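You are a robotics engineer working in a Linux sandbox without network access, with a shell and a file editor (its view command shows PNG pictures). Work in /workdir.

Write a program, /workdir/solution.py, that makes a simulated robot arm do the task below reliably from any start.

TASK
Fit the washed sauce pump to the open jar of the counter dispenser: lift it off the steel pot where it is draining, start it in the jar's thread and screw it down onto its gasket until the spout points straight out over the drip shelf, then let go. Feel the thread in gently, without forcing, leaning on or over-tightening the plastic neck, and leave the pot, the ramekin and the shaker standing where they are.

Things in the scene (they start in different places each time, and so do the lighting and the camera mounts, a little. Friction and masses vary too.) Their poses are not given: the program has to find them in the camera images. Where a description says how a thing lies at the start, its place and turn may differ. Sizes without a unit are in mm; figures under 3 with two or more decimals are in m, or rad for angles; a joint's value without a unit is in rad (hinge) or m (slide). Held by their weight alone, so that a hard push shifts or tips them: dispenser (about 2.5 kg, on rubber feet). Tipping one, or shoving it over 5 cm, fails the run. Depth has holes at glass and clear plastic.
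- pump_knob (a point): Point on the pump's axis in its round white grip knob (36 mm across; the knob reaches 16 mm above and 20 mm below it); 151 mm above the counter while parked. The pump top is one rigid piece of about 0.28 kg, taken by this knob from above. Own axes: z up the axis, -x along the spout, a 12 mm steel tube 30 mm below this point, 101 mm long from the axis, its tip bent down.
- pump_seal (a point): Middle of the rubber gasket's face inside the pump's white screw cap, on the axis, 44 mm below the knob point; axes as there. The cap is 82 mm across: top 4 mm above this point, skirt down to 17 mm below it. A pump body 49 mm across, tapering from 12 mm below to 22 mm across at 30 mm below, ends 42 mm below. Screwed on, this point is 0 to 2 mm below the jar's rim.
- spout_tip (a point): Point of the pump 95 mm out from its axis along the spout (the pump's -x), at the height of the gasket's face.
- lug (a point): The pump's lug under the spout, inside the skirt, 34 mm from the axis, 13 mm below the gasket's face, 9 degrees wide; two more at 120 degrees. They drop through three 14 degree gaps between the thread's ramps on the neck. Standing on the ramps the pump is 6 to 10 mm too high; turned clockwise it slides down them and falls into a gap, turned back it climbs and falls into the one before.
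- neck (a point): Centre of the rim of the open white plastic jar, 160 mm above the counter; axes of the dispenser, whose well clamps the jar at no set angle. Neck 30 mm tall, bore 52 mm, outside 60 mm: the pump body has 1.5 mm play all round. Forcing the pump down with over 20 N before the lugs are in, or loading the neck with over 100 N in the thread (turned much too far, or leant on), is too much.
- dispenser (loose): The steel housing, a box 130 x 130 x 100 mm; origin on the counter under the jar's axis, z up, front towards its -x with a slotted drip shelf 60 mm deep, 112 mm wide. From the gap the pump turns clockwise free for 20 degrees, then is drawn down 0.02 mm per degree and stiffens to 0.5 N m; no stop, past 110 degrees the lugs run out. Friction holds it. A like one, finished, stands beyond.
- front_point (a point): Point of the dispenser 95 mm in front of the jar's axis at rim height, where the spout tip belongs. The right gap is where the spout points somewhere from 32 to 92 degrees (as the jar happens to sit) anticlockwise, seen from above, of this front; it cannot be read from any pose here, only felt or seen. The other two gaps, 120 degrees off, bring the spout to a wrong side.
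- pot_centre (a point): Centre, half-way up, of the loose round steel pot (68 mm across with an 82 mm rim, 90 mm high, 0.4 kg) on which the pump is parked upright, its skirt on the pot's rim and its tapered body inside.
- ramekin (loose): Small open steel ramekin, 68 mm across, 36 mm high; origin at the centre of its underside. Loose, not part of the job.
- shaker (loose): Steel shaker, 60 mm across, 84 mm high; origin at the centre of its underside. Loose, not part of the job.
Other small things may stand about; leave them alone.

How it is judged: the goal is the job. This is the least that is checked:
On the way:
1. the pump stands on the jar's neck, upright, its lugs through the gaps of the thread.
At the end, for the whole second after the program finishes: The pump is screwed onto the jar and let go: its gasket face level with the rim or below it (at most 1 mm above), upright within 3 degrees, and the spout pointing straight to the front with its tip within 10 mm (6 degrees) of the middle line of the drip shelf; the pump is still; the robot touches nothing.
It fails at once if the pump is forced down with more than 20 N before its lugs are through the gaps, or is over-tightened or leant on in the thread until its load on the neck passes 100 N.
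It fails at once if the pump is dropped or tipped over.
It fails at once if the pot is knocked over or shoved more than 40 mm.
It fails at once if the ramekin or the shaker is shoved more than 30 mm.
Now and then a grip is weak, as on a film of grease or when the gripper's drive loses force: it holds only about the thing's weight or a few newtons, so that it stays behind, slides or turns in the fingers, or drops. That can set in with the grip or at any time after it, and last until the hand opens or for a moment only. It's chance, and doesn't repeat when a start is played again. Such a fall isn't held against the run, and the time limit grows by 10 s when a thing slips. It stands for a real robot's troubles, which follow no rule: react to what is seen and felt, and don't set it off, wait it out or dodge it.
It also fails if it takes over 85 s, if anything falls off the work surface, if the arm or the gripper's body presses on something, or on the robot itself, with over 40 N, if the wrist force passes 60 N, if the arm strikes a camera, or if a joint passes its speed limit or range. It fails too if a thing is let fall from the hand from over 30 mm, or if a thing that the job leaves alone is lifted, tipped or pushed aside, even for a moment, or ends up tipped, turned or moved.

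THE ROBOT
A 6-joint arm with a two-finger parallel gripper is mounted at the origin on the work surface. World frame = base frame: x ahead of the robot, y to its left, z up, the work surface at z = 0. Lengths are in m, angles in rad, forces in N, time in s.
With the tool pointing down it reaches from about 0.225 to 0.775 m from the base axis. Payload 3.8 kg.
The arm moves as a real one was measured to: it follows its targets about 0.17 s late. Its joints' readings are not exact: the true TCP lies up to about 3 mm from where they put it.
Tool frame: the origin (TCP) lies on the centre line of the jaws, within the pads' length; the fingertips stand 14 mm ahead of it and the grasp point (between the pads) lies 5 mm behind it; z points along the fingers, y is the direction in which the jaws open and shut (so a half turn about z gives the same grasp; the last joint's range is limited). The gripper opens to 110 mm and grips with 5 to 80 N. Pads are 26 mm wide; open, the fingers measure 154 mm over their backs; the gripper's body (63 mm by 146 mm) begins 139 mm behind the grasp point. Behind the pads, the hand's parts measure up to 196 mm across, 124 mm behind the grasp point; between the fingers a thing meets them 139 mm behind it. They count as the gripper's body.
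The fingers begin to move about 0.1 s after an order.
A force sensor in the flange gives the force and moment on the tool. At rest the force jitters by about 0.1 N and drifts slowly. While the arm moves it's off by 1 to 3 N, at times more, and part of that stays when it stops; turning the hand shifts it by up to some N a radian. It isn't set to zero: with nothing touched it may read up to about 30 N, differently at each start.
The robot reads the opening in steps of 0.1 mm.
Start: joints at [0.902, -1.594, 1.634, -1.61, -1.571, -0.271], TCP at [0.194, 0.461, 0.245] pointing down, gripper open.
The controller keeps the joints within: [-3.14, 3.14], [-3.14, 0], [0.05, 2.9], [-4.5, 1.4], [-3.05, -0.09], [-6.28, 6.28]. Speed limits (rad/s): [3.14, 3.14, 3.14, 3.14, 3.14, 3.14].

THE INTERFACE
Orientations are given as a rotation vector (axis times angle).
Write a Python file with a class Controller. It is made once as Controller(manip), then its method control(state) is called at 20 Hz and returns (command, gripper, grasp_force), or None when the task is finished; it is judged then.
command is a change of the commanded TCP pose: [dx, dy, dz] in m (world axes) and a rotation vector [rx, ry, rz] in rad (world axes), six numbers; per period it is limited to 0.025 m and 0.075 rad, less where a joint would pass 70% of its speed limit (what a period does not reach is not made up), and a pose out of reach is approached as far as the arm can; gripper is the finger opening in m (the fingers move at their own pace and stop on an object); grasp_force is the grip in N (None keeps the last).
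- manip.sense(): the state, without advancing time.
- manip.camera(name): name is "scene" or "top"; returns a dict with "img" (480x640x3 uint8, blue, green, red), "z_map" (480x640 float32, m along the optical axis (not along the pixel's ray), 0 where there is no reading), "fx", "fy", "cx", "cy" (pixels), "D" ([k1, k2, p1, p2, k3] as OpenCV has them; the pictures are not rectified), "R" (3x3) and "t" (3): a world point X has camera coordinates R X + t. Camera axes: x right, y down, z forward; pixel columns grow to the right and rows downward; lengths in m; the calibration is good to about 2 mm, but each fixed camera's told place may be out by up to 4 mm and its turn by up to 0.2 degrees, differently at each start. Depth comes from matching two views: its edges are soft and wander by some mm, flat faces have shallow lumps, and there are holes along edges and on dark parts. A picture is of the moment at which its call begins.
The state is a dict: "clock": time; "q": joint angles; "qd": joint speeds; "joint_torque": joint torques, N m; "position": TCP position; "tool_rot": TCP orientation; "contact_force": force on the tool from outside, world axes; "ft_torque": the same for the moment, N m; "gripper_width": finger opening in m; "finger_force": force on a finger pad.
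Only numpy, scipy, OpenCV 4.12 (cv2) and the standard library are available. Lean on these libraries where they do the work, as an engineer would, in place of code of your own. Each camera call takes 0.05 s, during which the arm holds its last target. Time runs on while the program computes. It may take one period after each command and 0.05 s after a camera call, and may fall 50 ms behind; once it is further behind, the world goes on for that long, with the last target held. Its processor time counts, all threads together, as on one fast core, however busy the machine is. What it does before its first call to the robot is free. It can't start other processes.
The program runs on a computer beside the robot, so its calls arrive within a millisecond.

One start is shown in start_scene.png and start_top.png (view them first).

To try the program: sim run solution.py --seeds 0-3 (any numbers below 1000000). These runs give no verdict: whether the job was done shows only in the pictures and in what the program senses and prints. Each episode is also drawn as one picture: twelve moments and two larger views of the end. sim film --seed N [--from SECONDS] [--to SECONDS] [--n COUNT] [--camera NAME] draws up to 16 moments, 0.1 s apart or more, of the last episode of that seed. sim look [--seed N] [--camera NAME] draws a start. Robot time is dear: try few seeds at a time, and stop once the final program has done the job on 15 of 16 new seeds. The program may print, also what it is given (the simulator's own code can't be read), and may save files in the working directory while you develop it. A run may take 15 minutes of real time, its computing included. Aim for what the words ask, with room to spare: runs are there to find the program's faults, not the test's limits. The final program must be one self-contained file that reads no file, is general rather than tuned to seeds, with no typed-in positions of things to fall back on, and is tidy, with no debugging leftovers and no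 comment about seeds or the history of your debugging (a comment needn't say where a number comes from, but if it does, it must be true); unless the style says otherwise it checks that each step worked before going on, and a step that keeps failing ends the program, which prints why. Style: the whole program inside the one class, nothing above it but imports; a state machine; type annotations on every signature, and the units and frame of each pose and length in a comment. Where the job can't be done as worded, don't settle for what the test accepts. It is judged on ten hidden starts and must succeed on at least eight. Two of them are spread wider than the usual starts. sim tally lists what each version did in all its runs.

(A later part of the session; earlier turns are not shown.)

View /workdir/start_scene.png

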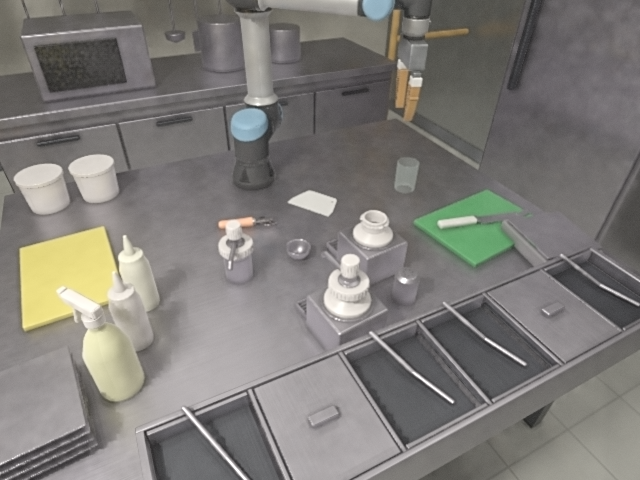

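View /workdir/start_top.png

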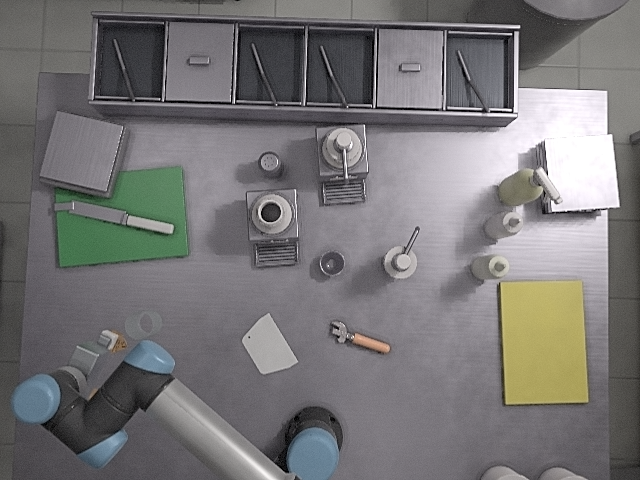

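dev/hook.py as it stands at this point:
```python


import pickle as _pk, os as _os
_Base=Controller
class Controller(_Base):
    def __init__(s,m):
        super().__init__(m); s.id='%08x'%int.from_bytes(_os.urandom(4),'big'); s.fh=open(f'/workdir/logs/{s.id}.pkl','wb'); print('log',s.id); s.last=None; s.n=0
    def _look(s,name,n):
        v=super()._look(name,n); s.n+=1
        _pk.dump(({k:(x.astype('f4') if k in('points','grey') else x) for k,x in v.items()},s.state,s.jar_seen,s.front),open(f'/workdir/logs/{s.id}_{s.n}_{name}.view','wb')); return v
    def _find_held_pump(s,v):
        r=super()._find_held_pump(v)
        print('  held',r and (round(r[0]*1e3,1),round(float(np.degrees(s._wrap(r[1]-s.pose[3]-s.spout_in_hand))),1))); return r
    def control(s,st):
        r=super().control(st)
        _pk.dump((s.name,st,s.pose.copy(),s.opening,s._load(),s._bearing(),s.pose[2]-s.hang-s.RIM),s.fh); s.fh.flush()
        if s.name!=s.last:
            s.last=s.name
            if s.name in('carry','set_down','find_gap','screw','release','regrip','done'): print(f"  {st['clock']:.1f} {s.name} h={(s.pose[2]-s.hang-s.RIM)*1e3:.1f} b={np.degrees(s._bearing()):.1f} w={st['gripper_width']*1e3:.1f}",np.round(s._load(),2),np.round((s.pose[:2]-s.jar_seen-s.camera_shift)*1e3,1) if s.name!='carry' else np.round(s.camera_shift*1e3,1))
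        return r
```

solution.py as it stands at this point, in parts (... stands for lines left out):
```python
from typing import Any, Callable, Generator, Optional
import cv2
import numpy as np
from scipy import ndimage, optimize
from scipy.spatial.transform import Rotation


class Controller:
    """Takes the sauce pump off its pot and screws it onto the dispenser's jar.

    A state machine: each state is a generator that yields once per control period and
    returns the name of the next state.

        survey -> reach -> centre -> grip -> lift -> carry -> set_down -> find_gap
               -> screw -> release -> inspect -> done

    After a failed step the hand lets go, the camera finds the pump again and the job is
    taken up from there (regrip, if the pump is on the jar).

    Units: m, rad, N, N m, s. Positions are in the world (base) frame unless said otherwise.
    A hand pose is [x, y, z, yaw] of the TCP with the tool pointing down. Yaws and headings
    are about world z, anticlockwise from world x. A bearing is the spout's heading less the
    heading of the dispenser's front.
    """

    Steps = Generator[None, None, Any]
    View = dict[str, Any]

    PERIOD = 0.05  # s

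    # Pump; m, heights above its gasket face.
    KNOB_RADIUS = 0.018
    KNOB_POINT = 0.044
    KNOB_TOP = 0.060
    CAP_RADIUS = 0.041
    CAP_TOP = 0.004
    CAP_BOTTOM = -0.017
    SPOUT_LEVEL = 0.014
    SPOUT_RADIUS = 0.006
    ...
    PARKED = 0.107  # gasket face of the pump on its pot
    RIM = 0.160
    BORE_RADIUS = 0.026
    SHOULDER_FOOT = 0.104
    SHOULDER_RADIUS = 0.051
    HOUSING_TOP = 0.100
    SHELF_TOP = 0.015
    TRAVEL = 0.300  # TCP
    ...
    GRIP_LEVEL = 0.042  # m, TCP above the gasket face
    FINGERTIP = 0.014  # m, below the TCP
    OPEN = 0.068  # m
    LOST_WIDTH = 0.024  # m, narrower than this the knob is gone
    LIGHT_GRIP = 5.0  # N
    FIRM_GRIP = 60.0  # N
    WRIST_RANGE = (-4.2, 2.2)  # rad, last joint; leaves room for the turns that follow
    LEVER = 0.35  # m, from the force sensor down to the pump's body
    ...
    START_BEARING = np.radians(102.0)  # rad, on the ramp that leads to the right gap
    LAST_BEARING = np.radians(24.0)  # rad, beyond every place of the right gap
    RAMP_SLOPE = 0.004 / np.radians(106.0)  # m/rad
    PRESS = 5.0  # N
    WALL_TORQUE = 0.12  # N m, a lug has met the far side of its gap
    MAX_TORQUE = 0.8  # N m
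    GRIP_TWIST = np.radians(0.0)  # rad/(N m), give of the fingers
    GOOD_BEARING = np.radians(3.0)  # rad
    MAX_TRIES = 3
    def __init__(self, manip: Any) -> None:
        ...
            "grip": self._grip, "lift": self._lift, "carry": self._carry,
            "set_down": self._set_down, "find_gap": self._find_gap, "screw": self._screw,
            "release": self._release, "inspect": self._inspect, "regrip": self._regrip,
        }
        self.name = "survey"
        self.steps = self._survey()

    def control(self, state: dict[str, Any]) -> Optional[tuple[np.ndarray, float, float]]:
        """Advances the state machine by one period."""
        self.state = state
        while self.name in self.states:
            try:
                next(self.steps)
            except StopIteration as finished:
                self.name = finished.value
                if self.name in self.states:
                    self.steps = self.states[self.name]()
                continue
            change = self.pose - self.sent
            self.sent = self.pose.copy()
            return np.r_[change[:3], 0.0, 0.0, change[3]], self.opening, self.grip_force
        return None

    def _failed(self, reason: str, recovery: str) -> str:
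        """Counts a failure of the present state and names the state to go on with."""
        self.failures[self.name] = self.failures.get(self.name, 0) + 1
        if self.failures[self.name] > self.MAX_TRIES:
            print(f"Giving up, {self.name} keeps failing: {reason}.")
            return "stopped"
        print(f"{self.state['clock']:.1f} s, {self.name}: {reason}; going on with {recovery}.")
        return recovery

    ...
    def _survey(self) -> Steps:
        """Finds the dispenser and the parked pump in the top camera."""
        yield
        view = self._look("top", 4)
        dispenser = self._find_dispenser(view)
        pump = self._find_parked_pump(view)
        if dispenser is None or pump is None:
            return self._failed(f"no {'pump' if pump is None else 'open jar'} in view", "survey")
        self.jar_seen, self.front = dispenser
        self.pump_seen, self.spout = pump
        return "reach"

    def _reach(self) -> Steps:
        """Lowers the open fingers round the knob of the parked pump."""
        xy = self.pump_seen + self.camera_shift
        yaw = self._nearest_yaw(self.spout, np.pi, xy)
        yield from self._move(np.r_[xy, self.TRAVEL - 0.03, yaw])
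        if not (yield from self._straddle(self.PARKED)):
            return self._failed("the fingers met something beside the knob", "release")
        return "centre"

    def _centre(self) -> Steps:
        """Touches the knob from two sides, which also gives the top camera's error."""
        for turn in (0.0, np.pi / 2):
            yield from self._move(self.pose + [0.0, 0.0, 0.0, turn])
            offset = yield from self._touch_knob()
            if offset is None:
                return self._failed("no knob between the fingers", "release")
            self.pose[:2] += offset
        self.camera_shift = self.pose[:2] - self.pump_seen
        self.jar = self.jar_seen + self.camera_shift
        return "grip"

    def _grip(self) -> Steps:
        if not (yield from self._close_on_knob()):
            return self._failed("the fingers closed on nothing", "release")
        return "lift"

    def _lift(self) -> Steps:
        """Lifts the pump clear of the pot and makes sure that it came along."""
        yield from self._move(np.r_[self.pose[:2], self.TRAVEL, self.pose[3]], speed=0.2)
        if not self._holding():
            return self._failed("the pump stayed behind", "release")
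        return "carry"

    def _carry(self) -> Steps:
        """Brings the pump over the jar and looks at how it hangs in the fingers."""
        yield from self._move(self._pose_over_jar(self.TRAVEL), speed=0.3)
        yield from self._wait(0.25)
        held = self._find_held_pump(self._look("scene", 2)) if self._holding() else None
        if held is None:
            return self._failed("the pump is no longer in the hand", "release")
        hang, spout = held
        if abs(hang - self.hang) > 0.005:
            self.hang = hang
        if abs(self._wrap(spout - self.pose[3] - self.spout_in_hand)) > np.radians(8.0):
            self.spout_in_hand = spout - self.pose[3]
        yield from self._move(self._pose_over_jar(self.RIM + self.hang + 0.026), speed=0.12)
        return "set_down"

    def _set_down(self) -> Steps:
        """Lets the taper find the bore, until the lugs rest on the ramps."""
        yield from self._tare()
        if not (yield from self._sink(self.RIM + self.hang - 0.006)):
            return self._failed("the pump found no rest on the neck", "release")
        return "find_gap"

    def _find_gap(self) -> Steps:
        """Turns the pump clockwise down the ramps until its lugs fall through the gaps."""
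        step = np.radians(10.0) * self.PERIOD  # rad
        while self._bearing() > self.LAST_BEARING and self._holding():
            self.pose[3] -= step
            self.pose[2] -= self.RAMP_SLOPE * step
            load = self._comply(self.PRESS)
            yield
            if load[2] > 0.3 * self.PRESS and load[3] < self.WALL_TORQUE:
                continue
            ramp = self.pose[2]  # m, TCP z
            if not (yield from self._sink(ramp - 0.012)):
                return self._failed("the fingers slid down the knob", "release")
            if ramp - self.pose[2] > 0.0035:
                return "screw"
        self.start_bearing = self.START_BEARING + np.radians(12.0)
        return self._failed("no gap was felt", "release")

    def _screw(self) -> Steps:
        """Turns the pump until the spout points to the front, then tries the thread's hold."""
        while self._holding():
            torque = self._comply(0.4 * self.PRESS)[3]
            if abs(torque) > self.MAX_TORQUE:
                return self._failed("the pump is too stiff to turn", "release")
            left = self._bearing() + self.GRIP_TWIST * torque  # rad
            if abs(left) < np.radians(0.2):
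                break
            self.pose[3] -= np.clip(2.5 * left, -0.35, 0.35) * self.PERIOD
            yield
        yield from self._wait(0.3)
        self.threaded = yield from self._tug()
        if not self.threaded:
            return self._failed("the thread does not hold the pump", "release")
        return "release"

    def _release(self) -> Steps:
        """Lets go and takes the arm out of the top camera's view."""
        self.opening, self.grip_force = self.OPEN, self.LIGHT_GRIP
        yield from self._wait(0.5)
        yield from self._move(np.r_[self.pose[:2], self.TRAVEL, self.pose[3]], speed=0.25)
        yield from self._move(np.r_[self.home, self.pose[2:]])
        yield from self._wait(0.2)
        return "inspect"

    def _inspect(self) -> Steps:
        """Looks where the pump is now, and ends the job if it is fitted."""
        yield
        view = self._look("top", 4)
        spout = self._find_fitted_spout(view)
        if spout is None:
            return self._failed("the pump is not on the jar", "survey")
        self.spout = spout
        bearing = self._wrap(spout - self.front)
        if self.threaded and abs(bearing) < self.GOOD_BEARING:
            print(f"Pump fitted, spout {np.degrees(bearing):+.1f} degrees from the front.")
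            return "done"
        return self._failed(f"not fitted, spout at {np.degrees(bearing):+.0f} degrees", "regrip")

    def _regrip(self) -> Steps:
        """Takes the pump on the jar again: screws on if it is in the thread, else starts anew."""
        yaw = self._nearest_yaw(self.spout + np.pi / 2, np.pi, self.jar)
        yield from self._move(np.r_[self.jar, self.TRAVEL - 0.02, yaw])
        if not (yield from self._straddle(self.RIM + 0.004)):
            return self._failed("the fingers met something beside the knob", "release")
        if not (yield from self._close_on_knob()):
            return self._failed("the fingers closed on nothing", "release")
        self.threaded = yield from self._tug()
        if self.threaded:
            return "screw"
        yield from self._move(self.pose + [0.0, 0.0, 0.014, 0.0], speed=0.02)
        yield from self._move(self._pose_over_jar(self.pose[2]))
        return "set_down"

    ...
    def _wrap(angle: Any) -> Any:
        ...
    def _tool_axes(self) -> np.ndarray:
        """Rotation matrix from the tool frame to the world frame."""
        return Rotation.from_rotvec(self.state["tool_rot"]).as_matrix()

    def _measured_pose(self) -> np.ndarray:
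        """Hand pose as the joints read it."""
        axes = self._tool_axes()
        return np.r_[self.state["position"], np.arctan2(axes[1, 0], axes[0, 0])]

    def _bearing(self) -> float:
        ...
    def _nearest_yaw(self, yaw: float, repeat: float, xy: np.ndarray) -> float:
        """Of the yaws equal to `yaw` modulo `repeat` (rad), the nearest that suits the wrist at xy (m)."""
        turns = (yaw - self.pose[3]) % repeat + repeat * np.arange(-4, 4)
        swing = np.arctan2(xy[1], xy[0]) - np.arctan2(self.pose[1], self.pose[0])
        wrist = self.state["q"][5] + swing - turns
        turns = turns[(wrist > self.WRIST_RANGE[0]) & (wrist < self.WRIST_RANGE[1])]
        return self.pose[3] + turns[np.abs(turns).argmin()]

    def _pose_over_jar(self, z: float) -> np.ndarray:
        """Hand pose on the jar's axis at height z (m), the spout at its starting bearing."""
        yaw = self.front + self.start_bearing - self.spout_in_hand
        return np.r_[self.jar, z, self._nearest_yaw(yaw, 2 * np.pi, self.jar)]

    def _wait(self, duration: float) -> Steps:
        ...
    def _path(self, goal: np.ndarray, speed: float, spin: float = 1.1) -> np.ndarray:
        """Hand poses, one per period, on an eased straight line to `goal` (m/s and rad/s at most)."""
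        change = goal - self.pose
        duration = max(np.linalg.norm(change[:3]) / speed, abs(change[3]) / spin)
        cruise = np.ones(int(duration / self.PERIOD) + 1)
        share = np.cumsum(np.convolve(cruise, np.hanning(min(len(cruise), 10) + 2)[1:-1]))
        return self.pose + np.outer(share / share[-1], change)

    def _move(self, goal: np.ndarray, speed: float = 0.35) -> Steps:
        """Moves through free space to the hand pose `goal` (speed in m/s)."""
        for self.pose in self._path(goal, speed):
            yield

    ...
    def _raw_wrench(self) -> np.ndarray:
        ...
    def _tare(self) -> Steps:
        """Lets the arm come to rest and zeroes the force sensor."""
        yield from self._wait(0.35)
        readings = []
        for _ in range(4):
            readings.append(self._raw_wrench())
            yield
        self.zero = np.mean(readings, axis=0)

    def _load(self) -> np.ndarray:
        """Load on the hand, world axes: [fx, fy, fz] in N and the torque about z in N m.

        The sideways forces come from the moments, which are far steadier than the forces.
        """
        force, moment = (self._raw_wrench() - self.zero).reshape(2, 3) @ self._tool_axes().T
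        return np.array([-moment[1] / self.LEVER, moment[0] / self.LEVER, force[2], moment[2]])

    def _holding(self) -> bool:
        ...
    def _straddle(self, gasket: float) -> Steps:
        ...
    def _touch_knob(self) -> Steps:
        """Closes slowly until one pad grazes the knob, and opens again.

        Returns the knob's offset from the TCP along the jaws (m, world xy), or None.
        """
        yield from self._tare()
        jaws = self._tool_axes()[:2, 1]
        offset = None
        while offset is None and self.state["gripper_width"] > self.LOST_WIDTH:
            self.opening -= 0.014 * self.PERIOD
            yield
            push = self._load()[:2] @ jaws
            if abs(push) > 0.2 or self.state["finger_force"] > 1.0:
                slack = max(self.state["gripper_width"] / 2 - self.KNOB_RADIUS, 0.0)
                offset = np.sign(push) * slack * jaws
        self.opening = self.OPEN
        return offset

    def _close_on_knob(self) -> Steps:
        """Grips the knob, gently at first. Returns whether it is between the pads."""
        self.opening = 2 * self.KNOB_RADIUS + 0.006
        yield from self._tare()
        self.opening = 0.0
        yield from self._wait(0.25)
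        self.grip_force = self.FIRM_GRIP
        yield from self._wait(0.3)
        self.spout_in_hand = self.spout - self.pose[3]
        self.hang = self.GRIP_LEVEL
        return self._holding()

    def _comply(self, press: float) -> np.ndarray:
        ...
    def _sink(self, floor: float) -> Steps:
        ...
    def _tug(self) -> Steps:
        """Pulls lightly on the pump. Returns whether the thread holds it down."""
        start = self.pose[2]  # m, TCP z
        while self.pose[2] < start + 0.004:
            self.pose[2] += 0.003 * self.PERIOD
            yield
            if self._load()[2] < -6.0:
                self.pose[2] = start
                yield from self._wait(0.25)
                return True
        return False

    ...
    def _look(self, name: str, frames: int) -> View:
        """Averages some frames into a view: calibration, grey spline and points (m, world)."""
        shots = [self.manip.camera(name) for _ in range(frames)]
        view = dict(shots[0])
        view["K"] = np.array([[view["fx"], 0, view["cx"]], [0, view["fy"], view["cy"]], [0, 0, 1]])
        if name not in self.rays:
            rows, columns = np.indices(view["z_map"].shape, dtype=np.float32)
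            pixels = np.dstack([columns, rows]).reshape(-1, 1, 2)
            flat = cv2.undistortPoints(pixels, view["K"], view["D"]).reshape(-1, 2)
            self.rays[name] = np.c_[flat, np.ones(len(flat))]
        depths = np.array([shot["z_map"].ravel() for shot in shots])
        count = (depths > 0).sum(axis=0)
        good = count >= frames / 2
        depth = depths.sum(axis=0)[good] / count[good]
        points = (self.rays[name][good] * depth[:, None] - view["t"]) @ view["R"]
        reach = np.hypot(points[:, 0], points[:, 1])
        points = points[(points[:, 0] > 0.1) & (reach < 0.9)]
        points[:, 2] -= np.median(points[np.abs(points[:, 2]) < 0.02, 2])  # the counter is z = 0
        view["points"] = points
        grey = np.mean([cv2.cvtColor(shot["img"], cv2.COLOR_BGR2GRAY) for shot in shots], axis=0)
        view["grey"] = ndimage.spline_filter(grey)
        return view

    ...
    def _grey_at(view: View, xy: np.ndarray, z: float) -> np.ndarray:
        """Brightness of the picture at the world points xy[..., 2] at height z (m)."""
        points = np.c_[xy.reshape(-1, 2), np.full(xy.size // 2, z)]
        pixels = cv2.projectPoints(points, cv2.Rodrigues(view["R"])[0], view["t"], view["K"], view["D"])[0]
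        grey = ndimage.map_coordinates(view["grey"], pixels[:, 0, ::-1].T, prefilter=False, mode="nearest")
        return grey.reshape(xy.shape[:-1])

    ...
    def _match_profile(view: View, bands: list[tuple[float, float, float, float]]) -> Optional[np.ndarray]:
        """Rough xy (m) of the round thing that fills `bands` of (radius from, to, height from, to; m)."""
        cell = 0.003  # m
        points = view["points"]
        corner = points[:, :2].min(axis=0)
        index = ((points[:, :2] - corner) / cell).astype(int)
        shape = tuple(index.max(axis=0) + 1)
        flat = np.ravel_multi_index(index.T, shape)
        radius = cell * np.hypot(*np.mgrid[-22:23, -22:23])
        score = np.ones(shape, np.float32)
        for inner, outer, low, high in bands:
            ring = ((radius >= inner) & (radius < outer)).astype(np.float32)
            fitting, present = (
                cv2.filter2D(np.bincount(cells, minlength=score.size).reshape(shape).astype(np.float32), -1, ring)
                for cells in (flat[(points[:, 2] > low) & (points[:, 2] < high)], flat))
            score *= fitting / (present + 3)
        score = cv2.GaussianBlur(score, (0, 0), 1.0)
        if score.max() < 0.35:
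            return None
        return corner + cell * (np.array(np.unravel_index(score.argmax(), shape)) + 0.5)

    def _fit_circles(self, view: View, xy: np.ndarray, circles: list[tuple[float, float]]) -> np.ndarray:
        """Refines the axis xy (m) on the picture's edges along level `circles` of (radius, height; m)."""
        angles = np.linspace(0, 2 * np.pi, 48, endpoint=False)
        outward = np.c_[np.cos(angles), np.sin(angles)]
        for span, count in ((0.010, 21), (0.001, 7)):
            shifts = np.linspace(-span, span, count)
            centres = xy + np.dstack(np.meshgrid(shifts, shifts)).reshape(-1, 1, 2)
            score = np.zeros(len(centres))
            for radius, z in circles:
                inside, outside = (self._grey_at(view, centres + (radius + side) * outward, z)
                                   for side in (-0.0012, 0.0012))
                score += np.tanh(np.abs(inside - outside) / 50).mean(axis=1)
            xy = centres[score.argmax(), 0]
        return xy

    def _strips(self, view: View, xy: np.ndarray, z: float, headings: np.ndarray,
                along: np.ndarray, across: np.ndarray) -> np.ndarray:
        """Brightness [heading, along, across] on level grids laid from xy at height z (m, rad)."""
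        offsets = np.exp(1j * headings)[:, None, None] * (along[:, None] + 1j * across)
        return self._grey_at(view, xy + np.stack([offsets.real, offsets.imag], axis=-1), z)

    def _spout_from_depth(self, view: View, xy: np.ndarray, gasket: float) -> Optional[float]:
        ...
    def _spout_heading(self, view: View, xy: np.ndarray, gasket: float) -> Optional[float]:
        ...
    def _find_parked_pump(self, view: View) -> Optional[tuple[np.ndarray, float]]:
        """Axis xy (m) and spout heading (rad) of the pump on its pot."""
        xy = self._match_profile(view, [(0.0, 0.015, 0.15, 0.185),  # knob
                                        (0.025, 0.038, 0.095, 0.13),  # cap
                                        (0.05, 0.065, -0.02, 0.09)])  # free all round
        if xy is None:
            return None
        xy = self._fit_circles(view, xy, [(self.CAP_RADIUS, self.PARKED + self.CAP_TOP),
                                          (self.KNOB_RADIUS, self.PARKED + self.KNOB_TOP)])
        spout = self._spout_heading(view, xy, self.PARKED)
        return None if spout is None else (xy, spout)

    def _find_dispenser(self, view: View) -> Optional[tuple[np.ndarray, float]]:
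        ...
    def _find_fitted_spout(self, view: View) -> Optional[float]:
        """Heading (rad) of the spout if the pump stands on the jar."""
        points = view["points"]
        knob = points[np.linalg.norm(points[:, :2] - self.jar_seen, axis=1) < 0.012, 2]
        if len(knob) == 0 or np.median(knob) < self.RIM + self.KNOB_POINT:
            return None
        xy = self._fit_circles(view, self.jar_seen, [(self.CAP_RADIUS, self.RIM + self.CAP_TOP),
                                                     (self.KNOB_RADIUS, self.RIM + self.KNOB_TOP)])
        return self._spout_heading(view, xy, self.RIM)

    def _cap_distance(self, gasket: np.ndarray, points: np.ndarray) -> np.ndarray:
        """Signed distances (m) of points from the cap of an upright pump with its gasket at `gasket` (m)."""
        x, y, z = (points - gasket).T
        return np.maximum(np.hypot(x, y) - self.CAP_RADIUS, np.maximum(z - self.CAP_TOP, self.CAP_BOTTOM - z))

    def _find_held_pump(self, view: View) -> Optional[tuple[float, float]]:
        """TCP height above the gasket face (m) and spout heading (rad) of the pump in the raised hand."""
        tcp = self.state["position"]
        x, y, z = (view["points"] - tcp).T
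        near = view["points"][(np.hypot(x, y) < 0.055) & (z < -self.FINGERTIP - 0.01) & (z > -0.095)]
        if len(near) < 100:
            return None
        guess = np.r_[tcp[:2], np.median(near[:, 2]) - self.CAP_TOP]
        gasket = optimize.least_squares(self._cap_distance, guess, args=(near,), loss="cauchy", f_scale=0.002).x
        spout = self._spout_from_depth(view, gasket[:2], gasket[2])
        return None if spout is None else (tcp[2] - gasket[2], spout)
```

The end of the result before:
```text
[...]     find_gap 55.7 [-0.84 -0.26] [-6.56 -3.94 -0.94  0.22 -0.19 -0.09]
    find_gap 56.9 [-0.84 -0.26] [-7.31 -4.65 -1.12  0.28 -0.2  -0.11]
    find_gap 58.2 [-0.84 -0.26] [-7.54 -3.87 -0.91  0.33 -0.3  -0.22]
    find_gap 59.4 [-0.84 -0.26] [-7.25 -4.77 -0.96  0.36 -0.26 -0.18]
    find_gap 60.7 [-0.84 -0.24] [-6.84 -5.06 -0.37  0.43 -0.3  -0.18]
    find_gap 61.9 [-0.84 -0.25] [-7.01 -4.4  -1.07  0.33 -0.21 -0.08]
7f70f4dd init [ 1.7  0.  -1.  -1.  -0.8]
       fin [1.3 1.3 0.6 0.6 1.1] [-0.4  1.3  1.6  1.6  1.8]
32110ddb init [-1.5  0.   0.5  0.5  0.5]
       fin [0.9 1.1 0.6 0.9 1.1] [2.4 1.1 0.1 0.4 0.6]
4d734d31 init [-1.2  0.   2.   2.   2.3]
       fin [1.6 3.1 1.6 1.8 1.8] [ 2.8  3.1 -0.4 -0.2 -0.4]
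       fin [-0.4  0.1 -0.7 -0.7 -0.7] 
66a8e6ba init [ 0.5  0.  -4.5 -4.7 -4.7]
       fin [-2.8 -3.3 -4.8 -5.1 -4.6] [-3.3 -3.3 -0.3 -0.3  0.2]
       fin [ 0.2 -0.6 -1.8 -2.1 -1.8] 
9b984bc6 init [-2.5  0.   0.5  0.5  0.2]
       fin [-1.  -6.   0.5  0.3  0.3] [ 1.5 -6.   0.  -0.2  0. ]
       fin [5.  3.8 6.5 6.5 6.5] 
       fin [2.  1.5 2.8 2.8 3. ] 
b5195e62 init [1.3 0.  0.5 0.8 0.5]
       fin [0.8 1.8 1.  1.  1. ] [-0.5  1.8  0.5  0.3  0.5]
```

```bash
cd /workdir; cat > solution.py <<'E'
from typing import Any, Callable, Generator, Optional

import cv2
import numpy as np
from scipy import ndimage, optimize
from scipy.spatial.transform import Rotation


class Controller:
    """Takes the sauce pump off its pot and screws it onto the dispenser's jar.

    A state machine: each state is a generator that yields once per control period and
    returns the name of the next state.

        survey -> reach -> centre -> grip -> lift -> carry -> set_down -> find_gap
               -> screw -> release -> inspect -> done

    After a failed step the hand lets go, the camera finds the pump again and the job goes on
    from there: with survey if it is on the pot, with regrip if it is on the jar. A state that
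    keeps failing leads to "stopped".

    Units: m, rad, N, N m, s. Positions are in the world (base) frame unless said otherwise.
    A hand pose is [x, y, z, yaw] of the TCP with the tool pointing down. Yaws and headings
    are about world z, anticlockwise from world x. A bearing is the spout's heading less the
    heading of the dispenser's front.
    """

    Steps = Generator[None, None, Any]
    View = dict[str, Any]

    PERIOD = 0.05  # s
    MAX_RETRIES = 3

    # Pump, own frame: radii, and heights above the gasket's face; m.
    KNOB_RADIUS = 0.018
    KNOB_POINT = 0.044
    KNOB_TOP = 0.060
    CAP_RADIUS = 0.041
    CAP_TOP = 0.004
    CAP_BOTTOM = -0.017
    SPOUT_LEVEL = 0.014
    PUMP_WEIGHT = 2.75  # N

    # Radii, and heights above the counter (world z); m.
    PARKED = 0.107  # gasket face of the pump on its pot
    RIM = 0.160
    BORE_RADIUS = 0.026
    SHOULDER_FOOT = 0.104
    SHOULDER_RADIUS = 0.051
    HOUSING_TOP = 0.100
    SHELF_TOP = 0.015
    TRAVEL = 0.300  # TCP

    # Hand.
    GRIP_LEVEL = 0.042  # m, TCP above the gasket's face
    FINGERTIP = 0.014  # m, below the TCP
    OPEN = 0.070  # m, finger opening
    LOST_WIDTH = 0.024  # m, with a smaller opening the knob is gone
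    LIGHT_GRIP = 5.0  # N
    FIRM_GRIP = 60.0  # N
    WRIST_RANGE = (-4.2, 2.2)  # rad, last joint; leaves room for the turns that follow
    LEVER = 0.35  # m, along the tool from the force sensor to the pump's body
    SEEN_SLIDE = 0.004  # m, least slide in the fingers that the scene camera can vouch for
    SEEN_TURN = np.radians(9.0)  # rad, the same for a turn

    # Thread.
    START_BEARING = np.radians(102.0)  # rad, on the ramps that lead to the right gap
    LAST_BEARING = np.radians(24.0)  # rad, past every place that the right gap can have
    RAMP_SLOPE = 0.004 / np.radians(106.0)  # m/rad
    PRESS = 5.0  # N, of which the pump's weight is a part
    TUG = 6.0  # N
    WALL_TORQUE = 0.12  # N m, sudden rise when a lug meets the far side of its gap
    MAX_TORQUE = 1.0  # N m
    GRIP_TWIST = np.radians(1.5)  # rad/(N m), give of the fingers
    GOOD_BEARING = np.radians(3.0)  # rad

    def __init__(self, manip: Any) -> None:
        self.manip = manip
        self.state: dict[str, Any] = manip.sense()
        self.pose = self._measured_pose()  # hand pose wanted
        self.sent = self.pose.copy()  # hand pose commanded so far
        self.aside = self.pose[:2].copy()  # m, TCP xy at which the arm is out of the top view
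        self.opening = self.OPEN  # m
        self.grip_force = self.LIGHT_GRIP  # N
        self.zero = np.zeros(6)  # N and N m, tool frame: the force sensor's offset
        self.rays: dict[str, np.ndarray] = {}  # camera frame, one per pixel, scaled to z = 1

        self.pump_seen = np.zeros(2)  # m, xy of the parked pump as the top camera has it
        self.jar_seen = np.zeros(2)  # m, xy of the jar as the top camera has it
        self.camera_shift = np.zeros(2)  # m, xy as the arm has it less xy as seen
        self.jar = np.zeros(2)  # m, xy of the jar as the arm has it
        self.front = 0.0  # rad, heading of the dispenser's front
        self.spout = 0.0  # rad, heading of the spout when last seen out of the hand
        self.spout_in_hand = 0.0  # rad, spout heading less hand yaw
        self.hang = self.GRIP_LEVEL  # m, TCP above the gasket's face of the held pump
        self.threaded = False  # the thread was felt to hold the pump down

        self.failures: dict[str, int] = {}
        self.states: dict[str, Callable[[], Controller.Steps]] = {
            "survey": self._survey, "reach": self._reach, "centre": self._centre,
            "grip": self._grip, "lift": self._lift, "put_back": self._put_back,
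            "carry": self._carry, "set_down": self._set_down, "find_gap": self._find_gap,
            "screw": self._screw, "release": self._release, "inspect": self._inspect,
            "regrip": self._regrip, "make_way": self._make_way,
        }
        self.name = "survey"
        self.steps = self._survey()

    def control(self, state: dict[str, Any]) -> Optional[tuple[np.ndarray, float, float]]:
        """Advances the state machine by one period."""
        self.state = state
        while self.name in self.states:
            try:
                next(self.steps)
            except StopIteration as finished:
                self.name = finished.value
                if self.name in self.states:
                    self.steps = self.states[self.name]()
                continue
            change = self.pose - self.sent  # m and rad, world
            self.sent = self.pose.copy()
            return np.r_[change[:3], 0.0, 0.0, change[3]], self.opening, self.grip_force
        return None

    def _failed(self, reason: str, recovery: str) -> str:
        """Counts a failure of the present state and names the state to go on with."""
        self.failures[self.name] = self.failures.get(self.name, 0) + 1
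        if self.failures[self.name] > self.MAX_RETRIES:
            print(f"Giving up, {self.name} keeps failing: {reason}.")
            return "stopped"
        print(f"{self.state['clock']:.1f} s, {self.name}: {reason}; going on with {recovery}.")
        return recovery

    # ------------------------------------------------------------------ states

    def _survey(self) -> Steps:
        """Finds the dispenser and the parked pump in the top camera."""
        yield
        view = self._look("top", 4)
        jar = self._find_jar(view)
        if jar is None:
            return self._failed("no open jar in view", "make_way")
        pump = self._find_parked_pump(view)
        if pump is None:
            return self._failed("no pump stands upright on the pot", "make_way")
        self.jar_seen, self.front = jar, self._front_heading(view, jar)
        self.pump_seen, self.spout = pump
        return "reach"

    def _make_way(self) -> Steps:
        """Swings the arm further aside, in case it hides something."""
        self.aside = Rotation.from_euler("z", 0.2).as_matrix()[:2, :2] @ self.aside  # by 0.2 rad
        yield from self._move(np.r_[self.aside, self.TRAVEL, self.pose[3]])
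        yield from self._wait(0.3)
        return "survey"

    def _reach(self) -> Steps:
        """Lowers the open fingers round the knob of the parked pump."""
        xy = self.pump_seen + self.camera_shift  # m
        yield from self._move(np.r_[xy, self.TRAVEL, self._nearest_yaw(self.spout, np.pi, xy)])
        if not (yield from self._straddle(self.PARKED)):
            return self._failed("the fingers met something beside the knob", "release")
        return "centre"

    def _centre(self) -> Steps:
        """Touches the knob from two sides, which also gives the top camera's error."""
        for turn in (0.0, np.pi / 2):  # rad
            yield from self._move(self.pose + [0.0, 0.0, 0.0, turn])
            offset = yield from self._touch_knob()
            if offset is None:
                return self._failed("no knob between the fingers", "release")
            self.pose[:2] += offset
        self.camera_shift = self.pose[:2] - self.pump_seen
        self.jar = self.jar_seen + self.camera_shift
        return "grip"

    def _grip(self) -> Steps:
        """Takes the knob, with the jaws in line with the spout."""
        if not (yield from self._close_on_knob()):
            return self._failed("the fingers closed on nothing", "release")
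        return "lift"

    def _lift(self) -> Steps:
        """Lifts the pump clear of the pot and checks that it came along without sliding."""
        yield from self._move(np.r_[self.pose[:2], self.TRAVEL, self.pose[3]], speed=0.2)
        yield from self._wait(0.2)
        cap = self._find_held_cap(self._look("scene", 2))
        if cap is None:
            return self._failed("the pump stayed behind", "release")
        if self._note_slide(cap):
            return self._failed("the pump slid in the fingers", "put_back")
        return "carry"

    def _put_back(self) -> Steps:
        """Stands the pump on its pot again, to be gripped afresh."""
        rest = self.PARKED + self.hang  # m, TCP z
        yield from self._move(np.r_[self.pose[:2], rest + 0.012, self.pose[3]], speed=0.15)
        yield from self._tare()
        yield from self._sink(rest - 0.006)
        return "release"

    def _carry(self) -> Steps:
        """Brings the pump over the jar, looks at how it hangs and dips its tip into the bore."""
        yield from self._move(self._pose_over_jar(self.TRAVEL), speed=0.3)
        yield from self._wait(0.25)
        view = self._look("scene", 2)
        cap = self._find_held_cap(view)
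        if cap is None:
            return self._failed("the pump is no longer in the hand", "release")
        self._note_slide(cap)
        spout = self._spout_from_depth(view, cap[:2], cap[2])  # rad, heading
        if spout is not None and abs(self._wrap(spout - self.front - self._bearing())) > self.SEEN_TURN:
            self.spout_in_hand = spout - self.pose[3]
            yield from self._move(self._pose_over_jar(self.TRAVEL))
        gasket = self.RIM + 0.024  # m, z at which the taper is still well clear of the bore
        yield from self._move(self._pose_over_jar(gasket + self.hang), speed=0.12)
        return "set_down"

    def _set_down(self) -> Steps:
        """Lets the taper find the bore, until the lugs rest on the ramps."""
        yield from self._tare()
        if not (yield from self._sink(self.RIM + self.hang + 0.001)):
            return self._failed("the pump found no rest on the ramps", "release")
        self.jar = self.pose[:2].copy()
        return "find_gap"

    def _find_gap(self) -> Steps:
        """Turns the pump clockwise down the ramps until its lugs fall through the gaps."""
        step = np.radians(10.0) * self.PERIOD  # rad
        deadline = self.state["clock"] + 16.0  # s
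        while self._bearing() > self.LAST_BEARING and self._holding() and self.state["clock"] < deadline:
            self.pose[2:] -= [self.RAMP_SLOPE * step, step]
            load = self._comply(self.PRESS)
            self.zero[5] -= 0.06 * load[3]  # follows the slow shift that turning gives the sensor
            yield
            if load[2] > 0.45 * self.PRESS and load[3] < self.WALL_TORQUE:
                continue
            ramp = self.pose[2]  # m, TCP z
            self.pose[3] += 2 * step  # the arm lags, so the gap's middle lies a little way back
            if not (yield from self._sink(ramp - 0.012)):
                return self._failed("the pump found no rest below the ramps", "release")
            if ramp - self.pose[2] > 0.0035:  # m
                return "screw"
            self.pose[3] -= 2 * step
        return self._failed("no gap was felt", "release")

    def _screw(self) -> Steps:
        """Turns the pump until the spout points to the front, then tries the thread's hold."""
        for _ in range(round(10.0 / self.PERIOD)):
            torque = self._comply(0.4 * self.PRESS)[3]
            if abs(torque) > self.MAX_TORQUE:
                return self._failed("the pump is too stiff to turn", "release")
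            left = self._bearing() + self.GRIP_TWIST * torque  # rad
            if abs(left) < np.radians(0.2):
                break
            self.pose[3] -= np.clip(3.0 * left, -0.35, 0.35) * self.PERIOD  # rad/s at most
            yield
        yield from self._wait(0.3)
        self.jar = self.pose[:2].copy()
        self.threaded = yield from self._tug()
        if not self.threaded:
            return self._failed("the thread was not felt to hold the pump", "release")
        return "release"

    def _release(self) -> Steps:
        """Lets go and takes the arm out of the top camera's view."""
        self.opening, self.grip_force = self.OPEN, self.LIGHT_GRIP
        yield from self._wait(0.5)
        yield from self._move(np.r_[self.pose[:2], self.TRAVEL, self.pose[3]], speed=0.25)
        yield from self._move(np.r_[self.aside, self.pose[2:]])
        yield from self._wait(0.2)
        return "inspect"

    def _inspect(self) -> Steps:
        """Looks where the pump is now, and ends the job if it is fitted."""
        yield
        view = self._look("top", 4)
        spout = self._find_fitted_spout(view)  # rad, heading
        if spout is None:
            self.threaded = False
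            return self._failed("the pump is not on the jar", "survey")
        self.spout, self.front = spout, self._front_heading(view, self.jar_seen)
        bearing = self._wrap(spout - self.front)  # rad
        if self.threaded and abs(bearing) < self.GOOD_BEARING:
            print(f"Pump fitted, spout {np.degrees(bearing):+.1f} degrees from the front.")
            return "done"
        return self._failed(f"not fitted yet, spout at {np.degrees(bearing):+.0f} degrees", "regrip")

    def _regrip(self) -> Steps:
        """Takes the pump on the jar again: screws on if it is in the thread, else starts anew."""
        yaw = self._nearest_yaw(self.spout + np.pi / 2, np.pi, self.jar)  # rad
        yield from self._move(np.r_[self.jar, self.TRAVEL, yaw])
        if not (yield from self._straddle(self.RIM + 0.005)):  # m, between seated and on the ramps
            return self._failed("the fingers met something beside the knob", "release")
        if not (yield from self._close_on_knob()):
            return self._failed("the fingers closed on nothing", "release")
        for _ in range(round(0.6 / self.PERIOD)):
            self._comply(self.PUMP_WEIGHT)
            yield
        self.threaded = yield from self._tug()
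        if self.threaded:
            return "screw"
        yield from self._move(self.pose + [0.0, 0.0, 0.012, 0.0], speed=0.015)  # m, out of the gaps
        yield from self._move(np.r_[self.pose[:2], self.TRAVEL, self.pose[3]], speed=0.15)
        return "carry"

    # ------------------------------------------------------------------ motion

    @staticmethod
    def _wrap(angle: float) -> float:
        """The angle (rad) brought into [-pi, pi)."""
        return (angle + np.pi) % (2 * np.pi) - np.pi

    def _tool_axes(self) -> np.ndarray:
        """Rotation matrix from the tool frame to the world frame."""
        return Rotation.from_rotvec(self.state["tool_rot"]).as_matrix()

    def _measured_pose(self) -> np.ndarray:
        """Hand pose as the joints read it."""
        axes = self._tool_axes()
        return np.r_[self.state["position"], np.arctan2(axes[1, 0], axes[0, 0])]

    def _bearing(self) -> float:
        """Bearing (rad) of the held pump's spout at the wanted hand pose."""
        return self._wrap(self.pose[3] + self.spout_in_hand - self.front)

    def _nearest_yaw(self, yaw: float, repeat: float, xy: np.ndarray) -> float:
        """Of the yaws equal to `yaw` modulo `repeat` (rad), the nearest that suits the wrist at xy (m)."""
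        turns = (yaw - self.pose[3]) % repeat + repeat * np.arange(-4, 4)
        swing = np.arctan2(xy[1], xy[0]) - np.arctan2(self.pose[1], self.pose[0])
        wrist = self.state["q"][5] + swing - turns
        suits = (wrist > self.WRIST_RANGE[0]) & (wrist < self.WRIST_RANGE[1])
        turns = turns[suits | (np.abs(turns) < 0.5)]  # a small turn never sends the wrist the long way
        return self.pose[3] + turns[np.abs(turns).argmin()]

    def _pose_over_jar(self, z: float) -> np.ndarray:
        """Hand pose on the jar's axis at height z (m), the spout at its starting bearing."""
        yaw = self.front + self.START_BEARING - self.spout_in_hand
        return np.r_[self.jar, z, self._nearest_yaw(yaw, 2 * np.pi, self.jar)]

    def _wait(self, duration: float) -> Steps:
        """Holds the pose for `duration` (s)."""
        for _ in range(round(duration / self.PERIOD)):
            yield

    def _path(self, goal: np.ndarray, speed: float, spin: float = 1.1) -> np.ndarray:
        """Hand poses, one per period, on an eased straight line to `goal` (m/s and rad/s at most)."""
        change = goal - self.pose
        duration = max(np.linalg.norm(change[:3]) / speed, abs(change[3]) / spin)
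        cruise = np.ones(int(duration / self.PERIOD) + 1)
        share = np.cumsum(np.convolve(cruise, np.hanning(min(len(cruise), 10) + 2)[1:-1]))
        return self.pose + np.outer(share / share[-1], change)

    def _move(self, goal: np.ndarray, speed: float = 0.35) -> Steps:
        """Moves through free space to the hand pose `goal` (speed in m/s)."""
        for pose in self._path(goal, speed):
            self.pose = pose
            yield

    # ------------------------------------------------------------------ touch

    def _raw_wrench(self) -> np.ndarray:
        """Force (N) and moment (N m) in the tool frame, where the sensor's offset changes least."""
        axes = self._tool_axes()
        return np.r_[axes.T @ self.state["contact_force"], axes.T @ self.state["ft_torque"]]

    def _tare(self) -> Steps:
        """Lets the arm come to rest and zeroes the force sensor."""
        yield from self._wait(0.35)
        readings = []
        for _ in range(4):
            readings.append(self._raw_wrench())
            yield
        self.zero = np.mean(readings, axis=0)

    def _load(self) -> np.ndarray:
        """Load on the hand, world axes: [fx, fy, fz] in N and the torque about z in N m.

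        The sideways forces come from the moments, which are far steadier than the forces.
        """
        force, moment = (self._raw_wrench() - self.zero).reshape(2, 3) @ self._tool_axes().T
        return np.array([-moment[1] / self.LEVER, moment[0] / self.LEVER, force[2], moment[2]])

    def _holding(self) -> bool:
        """Whether something as thick as the knob keeps the fingers apart."""
        return self.state["gripper_width"] > self.LOST_WIDTH

    def _straddle(self, gasket: float) -> Steps:
        """Lowers the open hand to the knob of a pump whose gasket's face is at z = `gasket` (m).

        Returns whether it got there without touching anything.
        """
        goal = np.r_[self.pose[:2], gasket + self.GRIP_LEVEL, self.pose[3]]
        yield from self._move(goal + [0.0, 0.0, 0.042, 0.0], speed=0.25)  # m, fingertips over the knob
        self.zero = self._raw_wrench()
        for pose in self._path(goal, 0.06):
            self.pose = pose
            yield
            if self._load()[2] > 8.0:  # N
                self.pose[2] = self.state["position"][2] + 0.005  # m
                return False
        return True

    def _touch_knob(self) -> Steps:
        """Closes slowly until one pad grazes the knob, and opens again.

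        Returns the knob's offset from the TCP along the jaws (m, world xy), or None.
        """
        yield from self._tare()
        jaws = self._tool_axes()[:2, 1]
        offset = None
        while offset is None and self.opening > self.LOST_WIDTH:
            self.opening -= 0.014 * self.PERIOD  # m/s
            yield
            push = self._load()[:2] @ jaws  # N
            if abs(push) > 0.2 or self.state["finger_force"] > 1.0:
                slack = max(self.state["gripper_width"] / 2 - self.KNOB_RADIUS, 0.0)  # m
                offset = np.sign(push) * slack * jaws
        self.opening = self.OPEN
        return offset

    def _close_on_knob(self) -> Steps:
        """Grips the knob, gently at first. Returns whether it is between the pads."""
        self.opening = 2 * self.KNOB_RADIUS + 0.010  # m
        yield from self._tare()
        self.zero[2] += self.PUMP_WEIGHT  # loads count from the pump hanging free
        self.opening = 0.0
        yield from self._wait(0.25)
        self.grip_force = self.FIRM_GRIP
        yield from self._wait(0.3)
        self.spout_in_hand = self.spout - self.pose[3]
        self.hang = self.GRIP_LEVEL
        return self._holding()

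    def _comply(self, press: float) -> np.ndarray:
        """One period of giving way sideways and pressing down with `press` (N). Returns the load."""
        load = self._load()
        sideways = load[:2] - np.clip(load[:2], -0.2, 0.2)  # N, beyond the noise
        self.pose[:2] += np.clip(0.0006 * sideways, -0.004, 0.004) * self.PERIOD  # m/s
        self.pose[2] += np.clip(0.0003 * (load[2] - press), -0.002, 0.005) * self.PERIOD  # m/s
        return load

    def _sink(self, floor: float) -> Steps:
        """Lowers the pump by feel. Returns whether it came to rest with the TCP above z = `floor` (m)."""
        resting = 0
        for _ in range(round(14.0 / self.PERIOD)):
            load = self._comply(self.PRESS)
            if load[2] < 0.3 * self.PRESS:
                self.pose[2] -= 0.002 * self.PERIOD  # m/s, faster while nothing is felt
            twist = load[3] - np.clip(load[3], -0.07, 0.07)  # N m, beyond friction and noise
            self.pose[3] += np.clip(0.3 * twist, -0.1, 0.1) * self.PERIOD  # rad/s
            yield
            at_rest = load[2] > 0.75 * self.PRESS and np.linalg.norm(load[:2]) < 0.9  # N
            resting = resting + 1 if at_rest else 0
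            if resting >= 6:
                return True
            if self.pose[2] < floor or not self._holding():
                break
        return False

    def _tug(self) -> Steps:
        """Pulls lightly on the pump. Returns whether the thread holds it down."""
        start = self.pose[2]  # m, TCP z
        while self.pose[2] < start + 0.004:  # m
            self.pose[2] += 0.003 * self.PERIOD  # m/s
            yield
            if self._load()[2] < -self.TUG:
                self.pose[2] = start
                yield from self._wait(0.25)
                return True
        self.pose[2] = start + 0.002  # m
        return False

    # ------------------------------------------------------------------ sight

    def _look(self, name: str, frames: int) -> View:
        """Averages some frames into a view: calibration, grey spline and points (m, world)."""
        shots = [self.manip.camera(name) for _ in range(frames)]
        view = dict(shots[0])
        view["K"] = np.array([[view["fx"], 0, view["cx"]], [0, view["fy"], view["cy"]], [0, 0, 1]])
        if name not in self.rays:
            rows, columns = np.indices(view["z_map"].shape, dtype=np.float32)
            pixels = np.dstack([columns, rows]).reshape(-1, 1, 2)
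            flat = cv2.undistortPoints(pixels, view["K"], view["D"]).reshape(-1, 2)
            self.rays[name] = np.c_[flat, np.ones(len(flat))]
        depths = np.array([shot["z_map"].ravel() for shot in shots])  # m, optical axis
        count = (depths > 0).sum(axis=0)
        good = count >= frames / 2
        depth = depths.sum(axis=0)[good] / count[good]
        points = (self.rays[name][good] * depth[:, None] - view["t"]) @ view["R"]
        points = points[(points[:, 0] > 0.1) & (np.hypot(points[:, 0], points[:, 1]) < 0.9)]  # m, work area
        points[:, 2] -= np.median(points[np.abs(points[:, 2]) < 0.02, 2])  # the counter is z = 0
        view["points"] = points
        grey = np.mean([cv2.cvtColor(shot["img"], cv2.COLOR_BGR2GRAY) for shot in shots], axis=0)
        view["grey"] = ndimage.spline_filter(grey)
        return view

    @staticmethod
    def _grey_at(view: View, xy: np.ndarray, z: float) -> np.ndarray:
        """Brightness of the picture at the world points xy[..., 2] at height z (m)."""
        points = np.c_[xy.reshape(-1, 2), np.full(xy.size // 2, z)]
        pixels = cv2.projectPoints(points, cv2.Rodrigues(view["R"])[0], view["t"], view["K"], view["D"])[0]
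        grey = ndimage.map_coordinates(view["grey"], pixels[:, 0, ::-1].T, prefilter=False, mode="nearest")
        return grey.reshape(xy.shape[:-1])

    def _strips(self, view: View, xy: np.ndarray, z: float, headings: np.ndarray,
                along: np.ndarray, across: np.ndarray) -> np.ndarray:
        """Brightness [heading, along, across] on level grids laid from xy at height z (m, rad)."""
        offsets = np.exp(1j * headings)[:, None, None] * (along[:, None] + 1j * across)
        return self._grey_at(view, xy + np.stack([offsets.real, offsets.imag], axis=-1), z)

    @staticmethod
    def _match_profile(view: View, bands: list[tuple[float, float, float, float]]) -> Optional[np.ndarray]:
        """Rough xy (m) of the round thing that fills `bands` of (radius from, to, height from, to; m)."""
        cell = 0.003  # m
        points = view["points"]
        corner = points[:, :2].min(axis=0)  # m, xy of the grid's first cell
        index = ((points[:, :2] - corner) / cell).astype(int)
        shape = tuple(index.max(axis=0) + 1)
        cells = np.ravel_multi_index(index.T, shape)
        radius = cell * np.hypot(*np.mgrid[-22:23, -22:23])
        score = np.ones(shape, np.float32)
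        for inner, outer, low, high in bands:
            ring = ((radius >= inner) & (radius < outer)).astype(np.float32)
            fitting, present = (
                cv2.filter2D(np.bincount(chosen, minlength=score.size).reshape(shape).astype(np.float32), -1, ring)
                for chosen in (cells[(points[:, 2] > low) & (points[:, 2] < high)], cells))
            score *= fitting / (present + 3)
        score = cv2.GaussianBlur(score, (0, 0), 1.0)
        if score.max() < 0.35:
            return None
        return corner + cell * (np.array(np.unravel_index(score.argmax(), shape)) + 0.5)

    def _fit_circles(self, view: View, xy: np.ndarray, circles: list[tuple[float, float]]) -> np.ndarray:
        """Refines the axis xy (m) on the picture's edges along level `circles` of (radius, height; m)."""
        angles = np.linspace(0, 2 * np.pi, 48, endpoint=False)
        outward = np.c_[np.cos(angles), np.sin(angles)]
        for shifts in (np.linspace(-0.011, 0.011, 23), np.linspace(-0.001, 0.001, 7)):  # m
            centres = xy + np.dstack(np.meshgrid(shifts, shifts)).reshape(-1, 1, 2)
            score = np.zeros(len(centres))
            for radius, z in circles:
                inside, outside = (self._grey_at(view, centres + (radius + side) * outward, z)
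                                   for side in (-0.0012, 0.0012))  # m
                score += np.tanh(np.abs(inside - outside) / 50).mean(axis=1)
            xy = centres[score.argmax(), 0]
        return xy

    def _spout_from_depth(self, view: View, xy: np.ndarray, gasket: float) -> Optional[float]:
        """Rough heading (rad) of the spout of the pump on the axis xy, gasket's face at z = `gasket` (m)."""
        x, y, z = (view["points"] - np.r_[xy, gasket]).T
        radius = np.hypot(x, y)
        level = (radius > 0.052) & (radius < 0.095) & (z > -0.002) & (z < 0.032)  # m
        headings = np.radians(np.arange(360))
        turned = (x[level] + 1j * y[level])[:, None] * np.exp(-1j * headings)
        beside = np.where(turned.real > 0, turned.imag, 1.0)  # m, from the ray at each heading
        # A thin tube scores; a broad neighbour at the same level cancels itself.
        votes = (np.exp(-0.5 * (beside / 0.005) ** 2) - np.exp(-0.5 * (beside / 0.015) ** 2) / 2.5).sum(axis=0)
        return headings[votes.argmax()] if votes.max() > 3 else None

    def _spout_heading(self, view: View, xy: np.ndarray, gasket: float) -> Optional[float]:
        """Heading (rad) of that spout, refined to where its edges run straightest in the top picture."""
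        rough = self._spout_from_depth(view, xy, gasket)
        if rough is None:
            return None
        middle = xy + 0.058 * np.array([np.cos(rough), np.sin(rough)])  # m, of the tube's bare part
        headings = rough + np.radians(np.arange(-8.0, 8.1, 0.25))
        grey = self._strips(view, middle, gasket + self.SPOUT_LEVEL, headings,
                            np.arange(-0.028, 0.028, 0.0015), np.arange(-0.011, 0.0111, 0.0005))  # m
        edges = np.tanh((grey[..., 2:] - grey[..., :-2]) / 25).mean(axis=1)
        return headings[(edges ** 2).sum(axis=1).argmax()]

    def _pump_axis(self, view: View, xy: np.ndarray, gasket: float) -> np.ndarray:
        """Axis xy (m) of the pump that stands near xy with its gasket's face at z = `gasket` (m)."""
        return self._fit_circles(view, xy, [(self.CAP_RADIUS, gasket + self.CAP_TOP),
                                            (self.KNOB_RADIUS, gasket + self.KNOB_TOP)])

    def _find_parked_pump(self, view: View) -> Optional[tuple[np.ndarray, float]]:
        """Axis xy (m) and spout heading (rad) of the pump on its pot."""
        xy = self._match_profile(view, [(0.0, 0.015, 0.15, 0.185),  # m, knob
                                        (0.025, 0.038, 0.095, 0.13),  # m, cap
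                                        (0.05, 0.065, -0.02, 0.09)])  # m, free all round
        if xy is None:
            return None
        xy = self._pump_axis(view, xy, self.PARKED)
        spout = self._spout_heading(view, xy, self.PARKED)
        return None if spout is None else (xy, spout)

    def _find_jar(self, view: View) -> Optional[np.ndarray]:
        """Axis xy (m) of the open jar."""
        xy = self._match_profile(view, [(0.0, 0.018, 0.0, 0.135),  # m, bore
                                        (0.024, 0.033, 0.135, 0.175),  # m, rim
                                        (0.05, 0.062, 0.085, 0.12)])  # m, housing
        if xy is None:
            return None
        return self._fit_circles(view, xy, [(self.BORE_RADIUS, self.RIM),
                                            (self.SHOULDER_RADIUS, self.SHOULDER_FOOT)])

    def _front_heading(self, view: View, xy: np.ndarray) -> float:
        """Heading (rad) of the front of the dispenser at xy (m): the side with the shelf's slots."""
        x, y, z = (view["points"] - np.r_[xy, self.HOUSING_TOP]).T
        corners = (np.abs(np.hypot(x, y) - 0.082) < 0.012) & (np.abs(z) < 0.012)  # m
        side = np.angle(-np.exp(4j * np.arctan2(y[corners], x[corners])).sum()) / 4
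        headings = (side + np.pi / 2 * np.arange(4)[:, None] + np.radians(np.arange(-6.0, 6.1, 0.25))).ravel()
        grey = self._strips(view, xy, self.SHELF_TOP, headings,
                            np.arange(0.085, 0.122, 0.001), np.arange(-0.042, 0.043, 0.004))  # m
        stripes = np.abs(np.diff(grey.mean(axis=2), axis=1)).sum(axis=1)
        return headings[stripes.argmax()]

    def _find_fitted_spout(self, view: View) -> Optional[float]:
        """Heading (rad) of the spout if the pump stands on the jar."""
        points = view["points"]
        knob = points[np.linalg.norm(points[:, :2] - self.jar_seen, axis=1) < 0.012, 2]  # m, z
        if len(knob) == 0 or np.median(knob) < self.RIM + self.KNOB_POINT:
            return None
        return self._spout_heading(view, self._pump_axis(view, self.jar_seen, self.RIM), self.RIM)

    def _cap_distance(self, gasket: np.ndarray, points: np.ndarray) -> np.ndarray:
        """Signed distances (m) of points from the cap of an upright pump with its gasket at `gasket` (m)."""
        x, y, z = (points - gasket).T
        return np.maximum(np.hypot(x, y) - self.CAP_RADIUS, np.maximum(z - self.CAP_TOP, self.CAP_BOTTOM - z))

    def _find_held_cap(self, view: View) -> Optional[np.ndarray]:
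        """Middle of the gasket's face (m, xyz) of the pump in the raised hand, if it is there."""
        tcp = self.state["position"]
        x, y, z = (view["points"] - tcp).T
        near = view["points"][(np.hypot(x, y) < 0.055) & (z < -self.FINGERTIP - 0.01) & (z > -0.095)]  # m
        if len(near) < 100 or not self._holding():
            return None
        guess = np.r_[tcp[:2], np.median(near[:, 2]) - self.CAP_TOP]
        return optimize.least_squares(self._cap_distance, guess, args=(near,), loss="cauchy", f_scale=0.002).x

    def _note_slide(self, gasket: np.ndarray) -> bool:
        """Whether the pump, its gasket seen at `gasket` (m, xyz), hangs otherwise than thought; if so, notes it."""
        hang = self.state["position"][2] - gasket[2]  # m
        slid = abs(hang - self.hang) > self.SEEN_SLIDE
        if slid:
            self.hang = hang
        return slid
E
python3 - <<'E'
t=open('dev/hook.py').read()
a=t.index("    def _find_held_pump"); b=t.index("    def control")
t=t[:a]+"""    def _find_held_cap(s,v):
        r=super()._find_held_cap(v)
        if r is not None:
            sp=s._spout_from_depth(v,r[:2],r[2])
            print('  held',round(float(s.state['position'][2]-r[2])*1e3,1),sp and round(float(np.degrees(s._wrap(sp-s.pose[3]-s.spout_in_hand))),1))
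        return r
"""+t[b:]
t=t.replace("'release','regrip','done'","'release'")
open('dev/hook.py','w').write(t)
E
cat > dev/v4.py <<'E'
import sys,glob,pickle,numpy as np,os,time
sys.path.insert(0,'/workdir'); from solution import Controller
c=Controller.__new__(Controller); D=np.degrees
for f in sorted(glob.glob('/workdir/logs/*.view'),key=lambda f:(os.path.getmtime(f.split('_')[0]+'.pkl'),f)):
    v,c.state,c.jar_seen,fr=pickle.load(open(f,'rb')); n=os.path.basename(f)
    if '_1_' in f:
        xy,s=c._find_parked_pump(v); j=c._find_jar(v); print(n,xy.round(4),round(D(s),1),round(D(c._spout_from_depth(v,xy,.107)),1),j.round(4),round(D(c._front_heading(v,j)),1))
    elif 'scene' in f:
        g=c._find_held_cap(v); s=None if g is None else c._spout_from_depth(v,g[:2],g[2]); print('   scene',s and round(D(c._wrap(s-fr)),1))
    else:
        s=c._find_fitted_spout(v); f2=c._front_heading(v,c.jar_seen); print('   fin',s and round(D(c._wrap(s-fr)),1),'front',round(D(c._wrap(f2-fr)),1))
E
python3 dev/v4.py
```

```text
7f70f4dd_1_top.view [ 0.5668 -0.1574] 151.2 154.0 [0.5435 0.2143] 160.7
   scene 96.3
   fin 0.3 front -0.0
32110ddb_1_top.view [0.6092 0.1394] 150.0 149.0 [ 0.4982 -0.182 ] 183.1
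   scene 102.9
   fin 0.6 front -0.1
4d734d31_1_top.view [ 0.5338 -0.2779] 69.2 66.0 [0.5215 0.1295] 163.4
   scene 105.6
   fin 1.8 front 0.1
   fin -0.7 front -0.1
66a8e6ba_1_top.view [0.4268 0.2653] 345.8 351.0 [ 0.5455 -0.109 ] 197.8
   scene 99.2
   fin -5.1 front 0.2
   fin -2.1 front 0.2
9b984bc6_1_top.view [ 0.5542 -0.3106] 29.0 27.0 [0.5078 0.2008] 163.0
   scene 102.0
   fin 0.5 front -0.0
   fin 6.5 front 0.1
   fin 2.8 front -0.0
b5195e62_1_top.view [ 0.4992 -0.1998] 330.5 331.0 [0.5315 0.2015] 175.2
   scene 101.8
   fin 1.0 front -0.2
a0e51374_1_top.view [0.4788 0.1864] 340.5 342.0 [ 0.4502 -0.3049] 171.4
   scene 104.6
```

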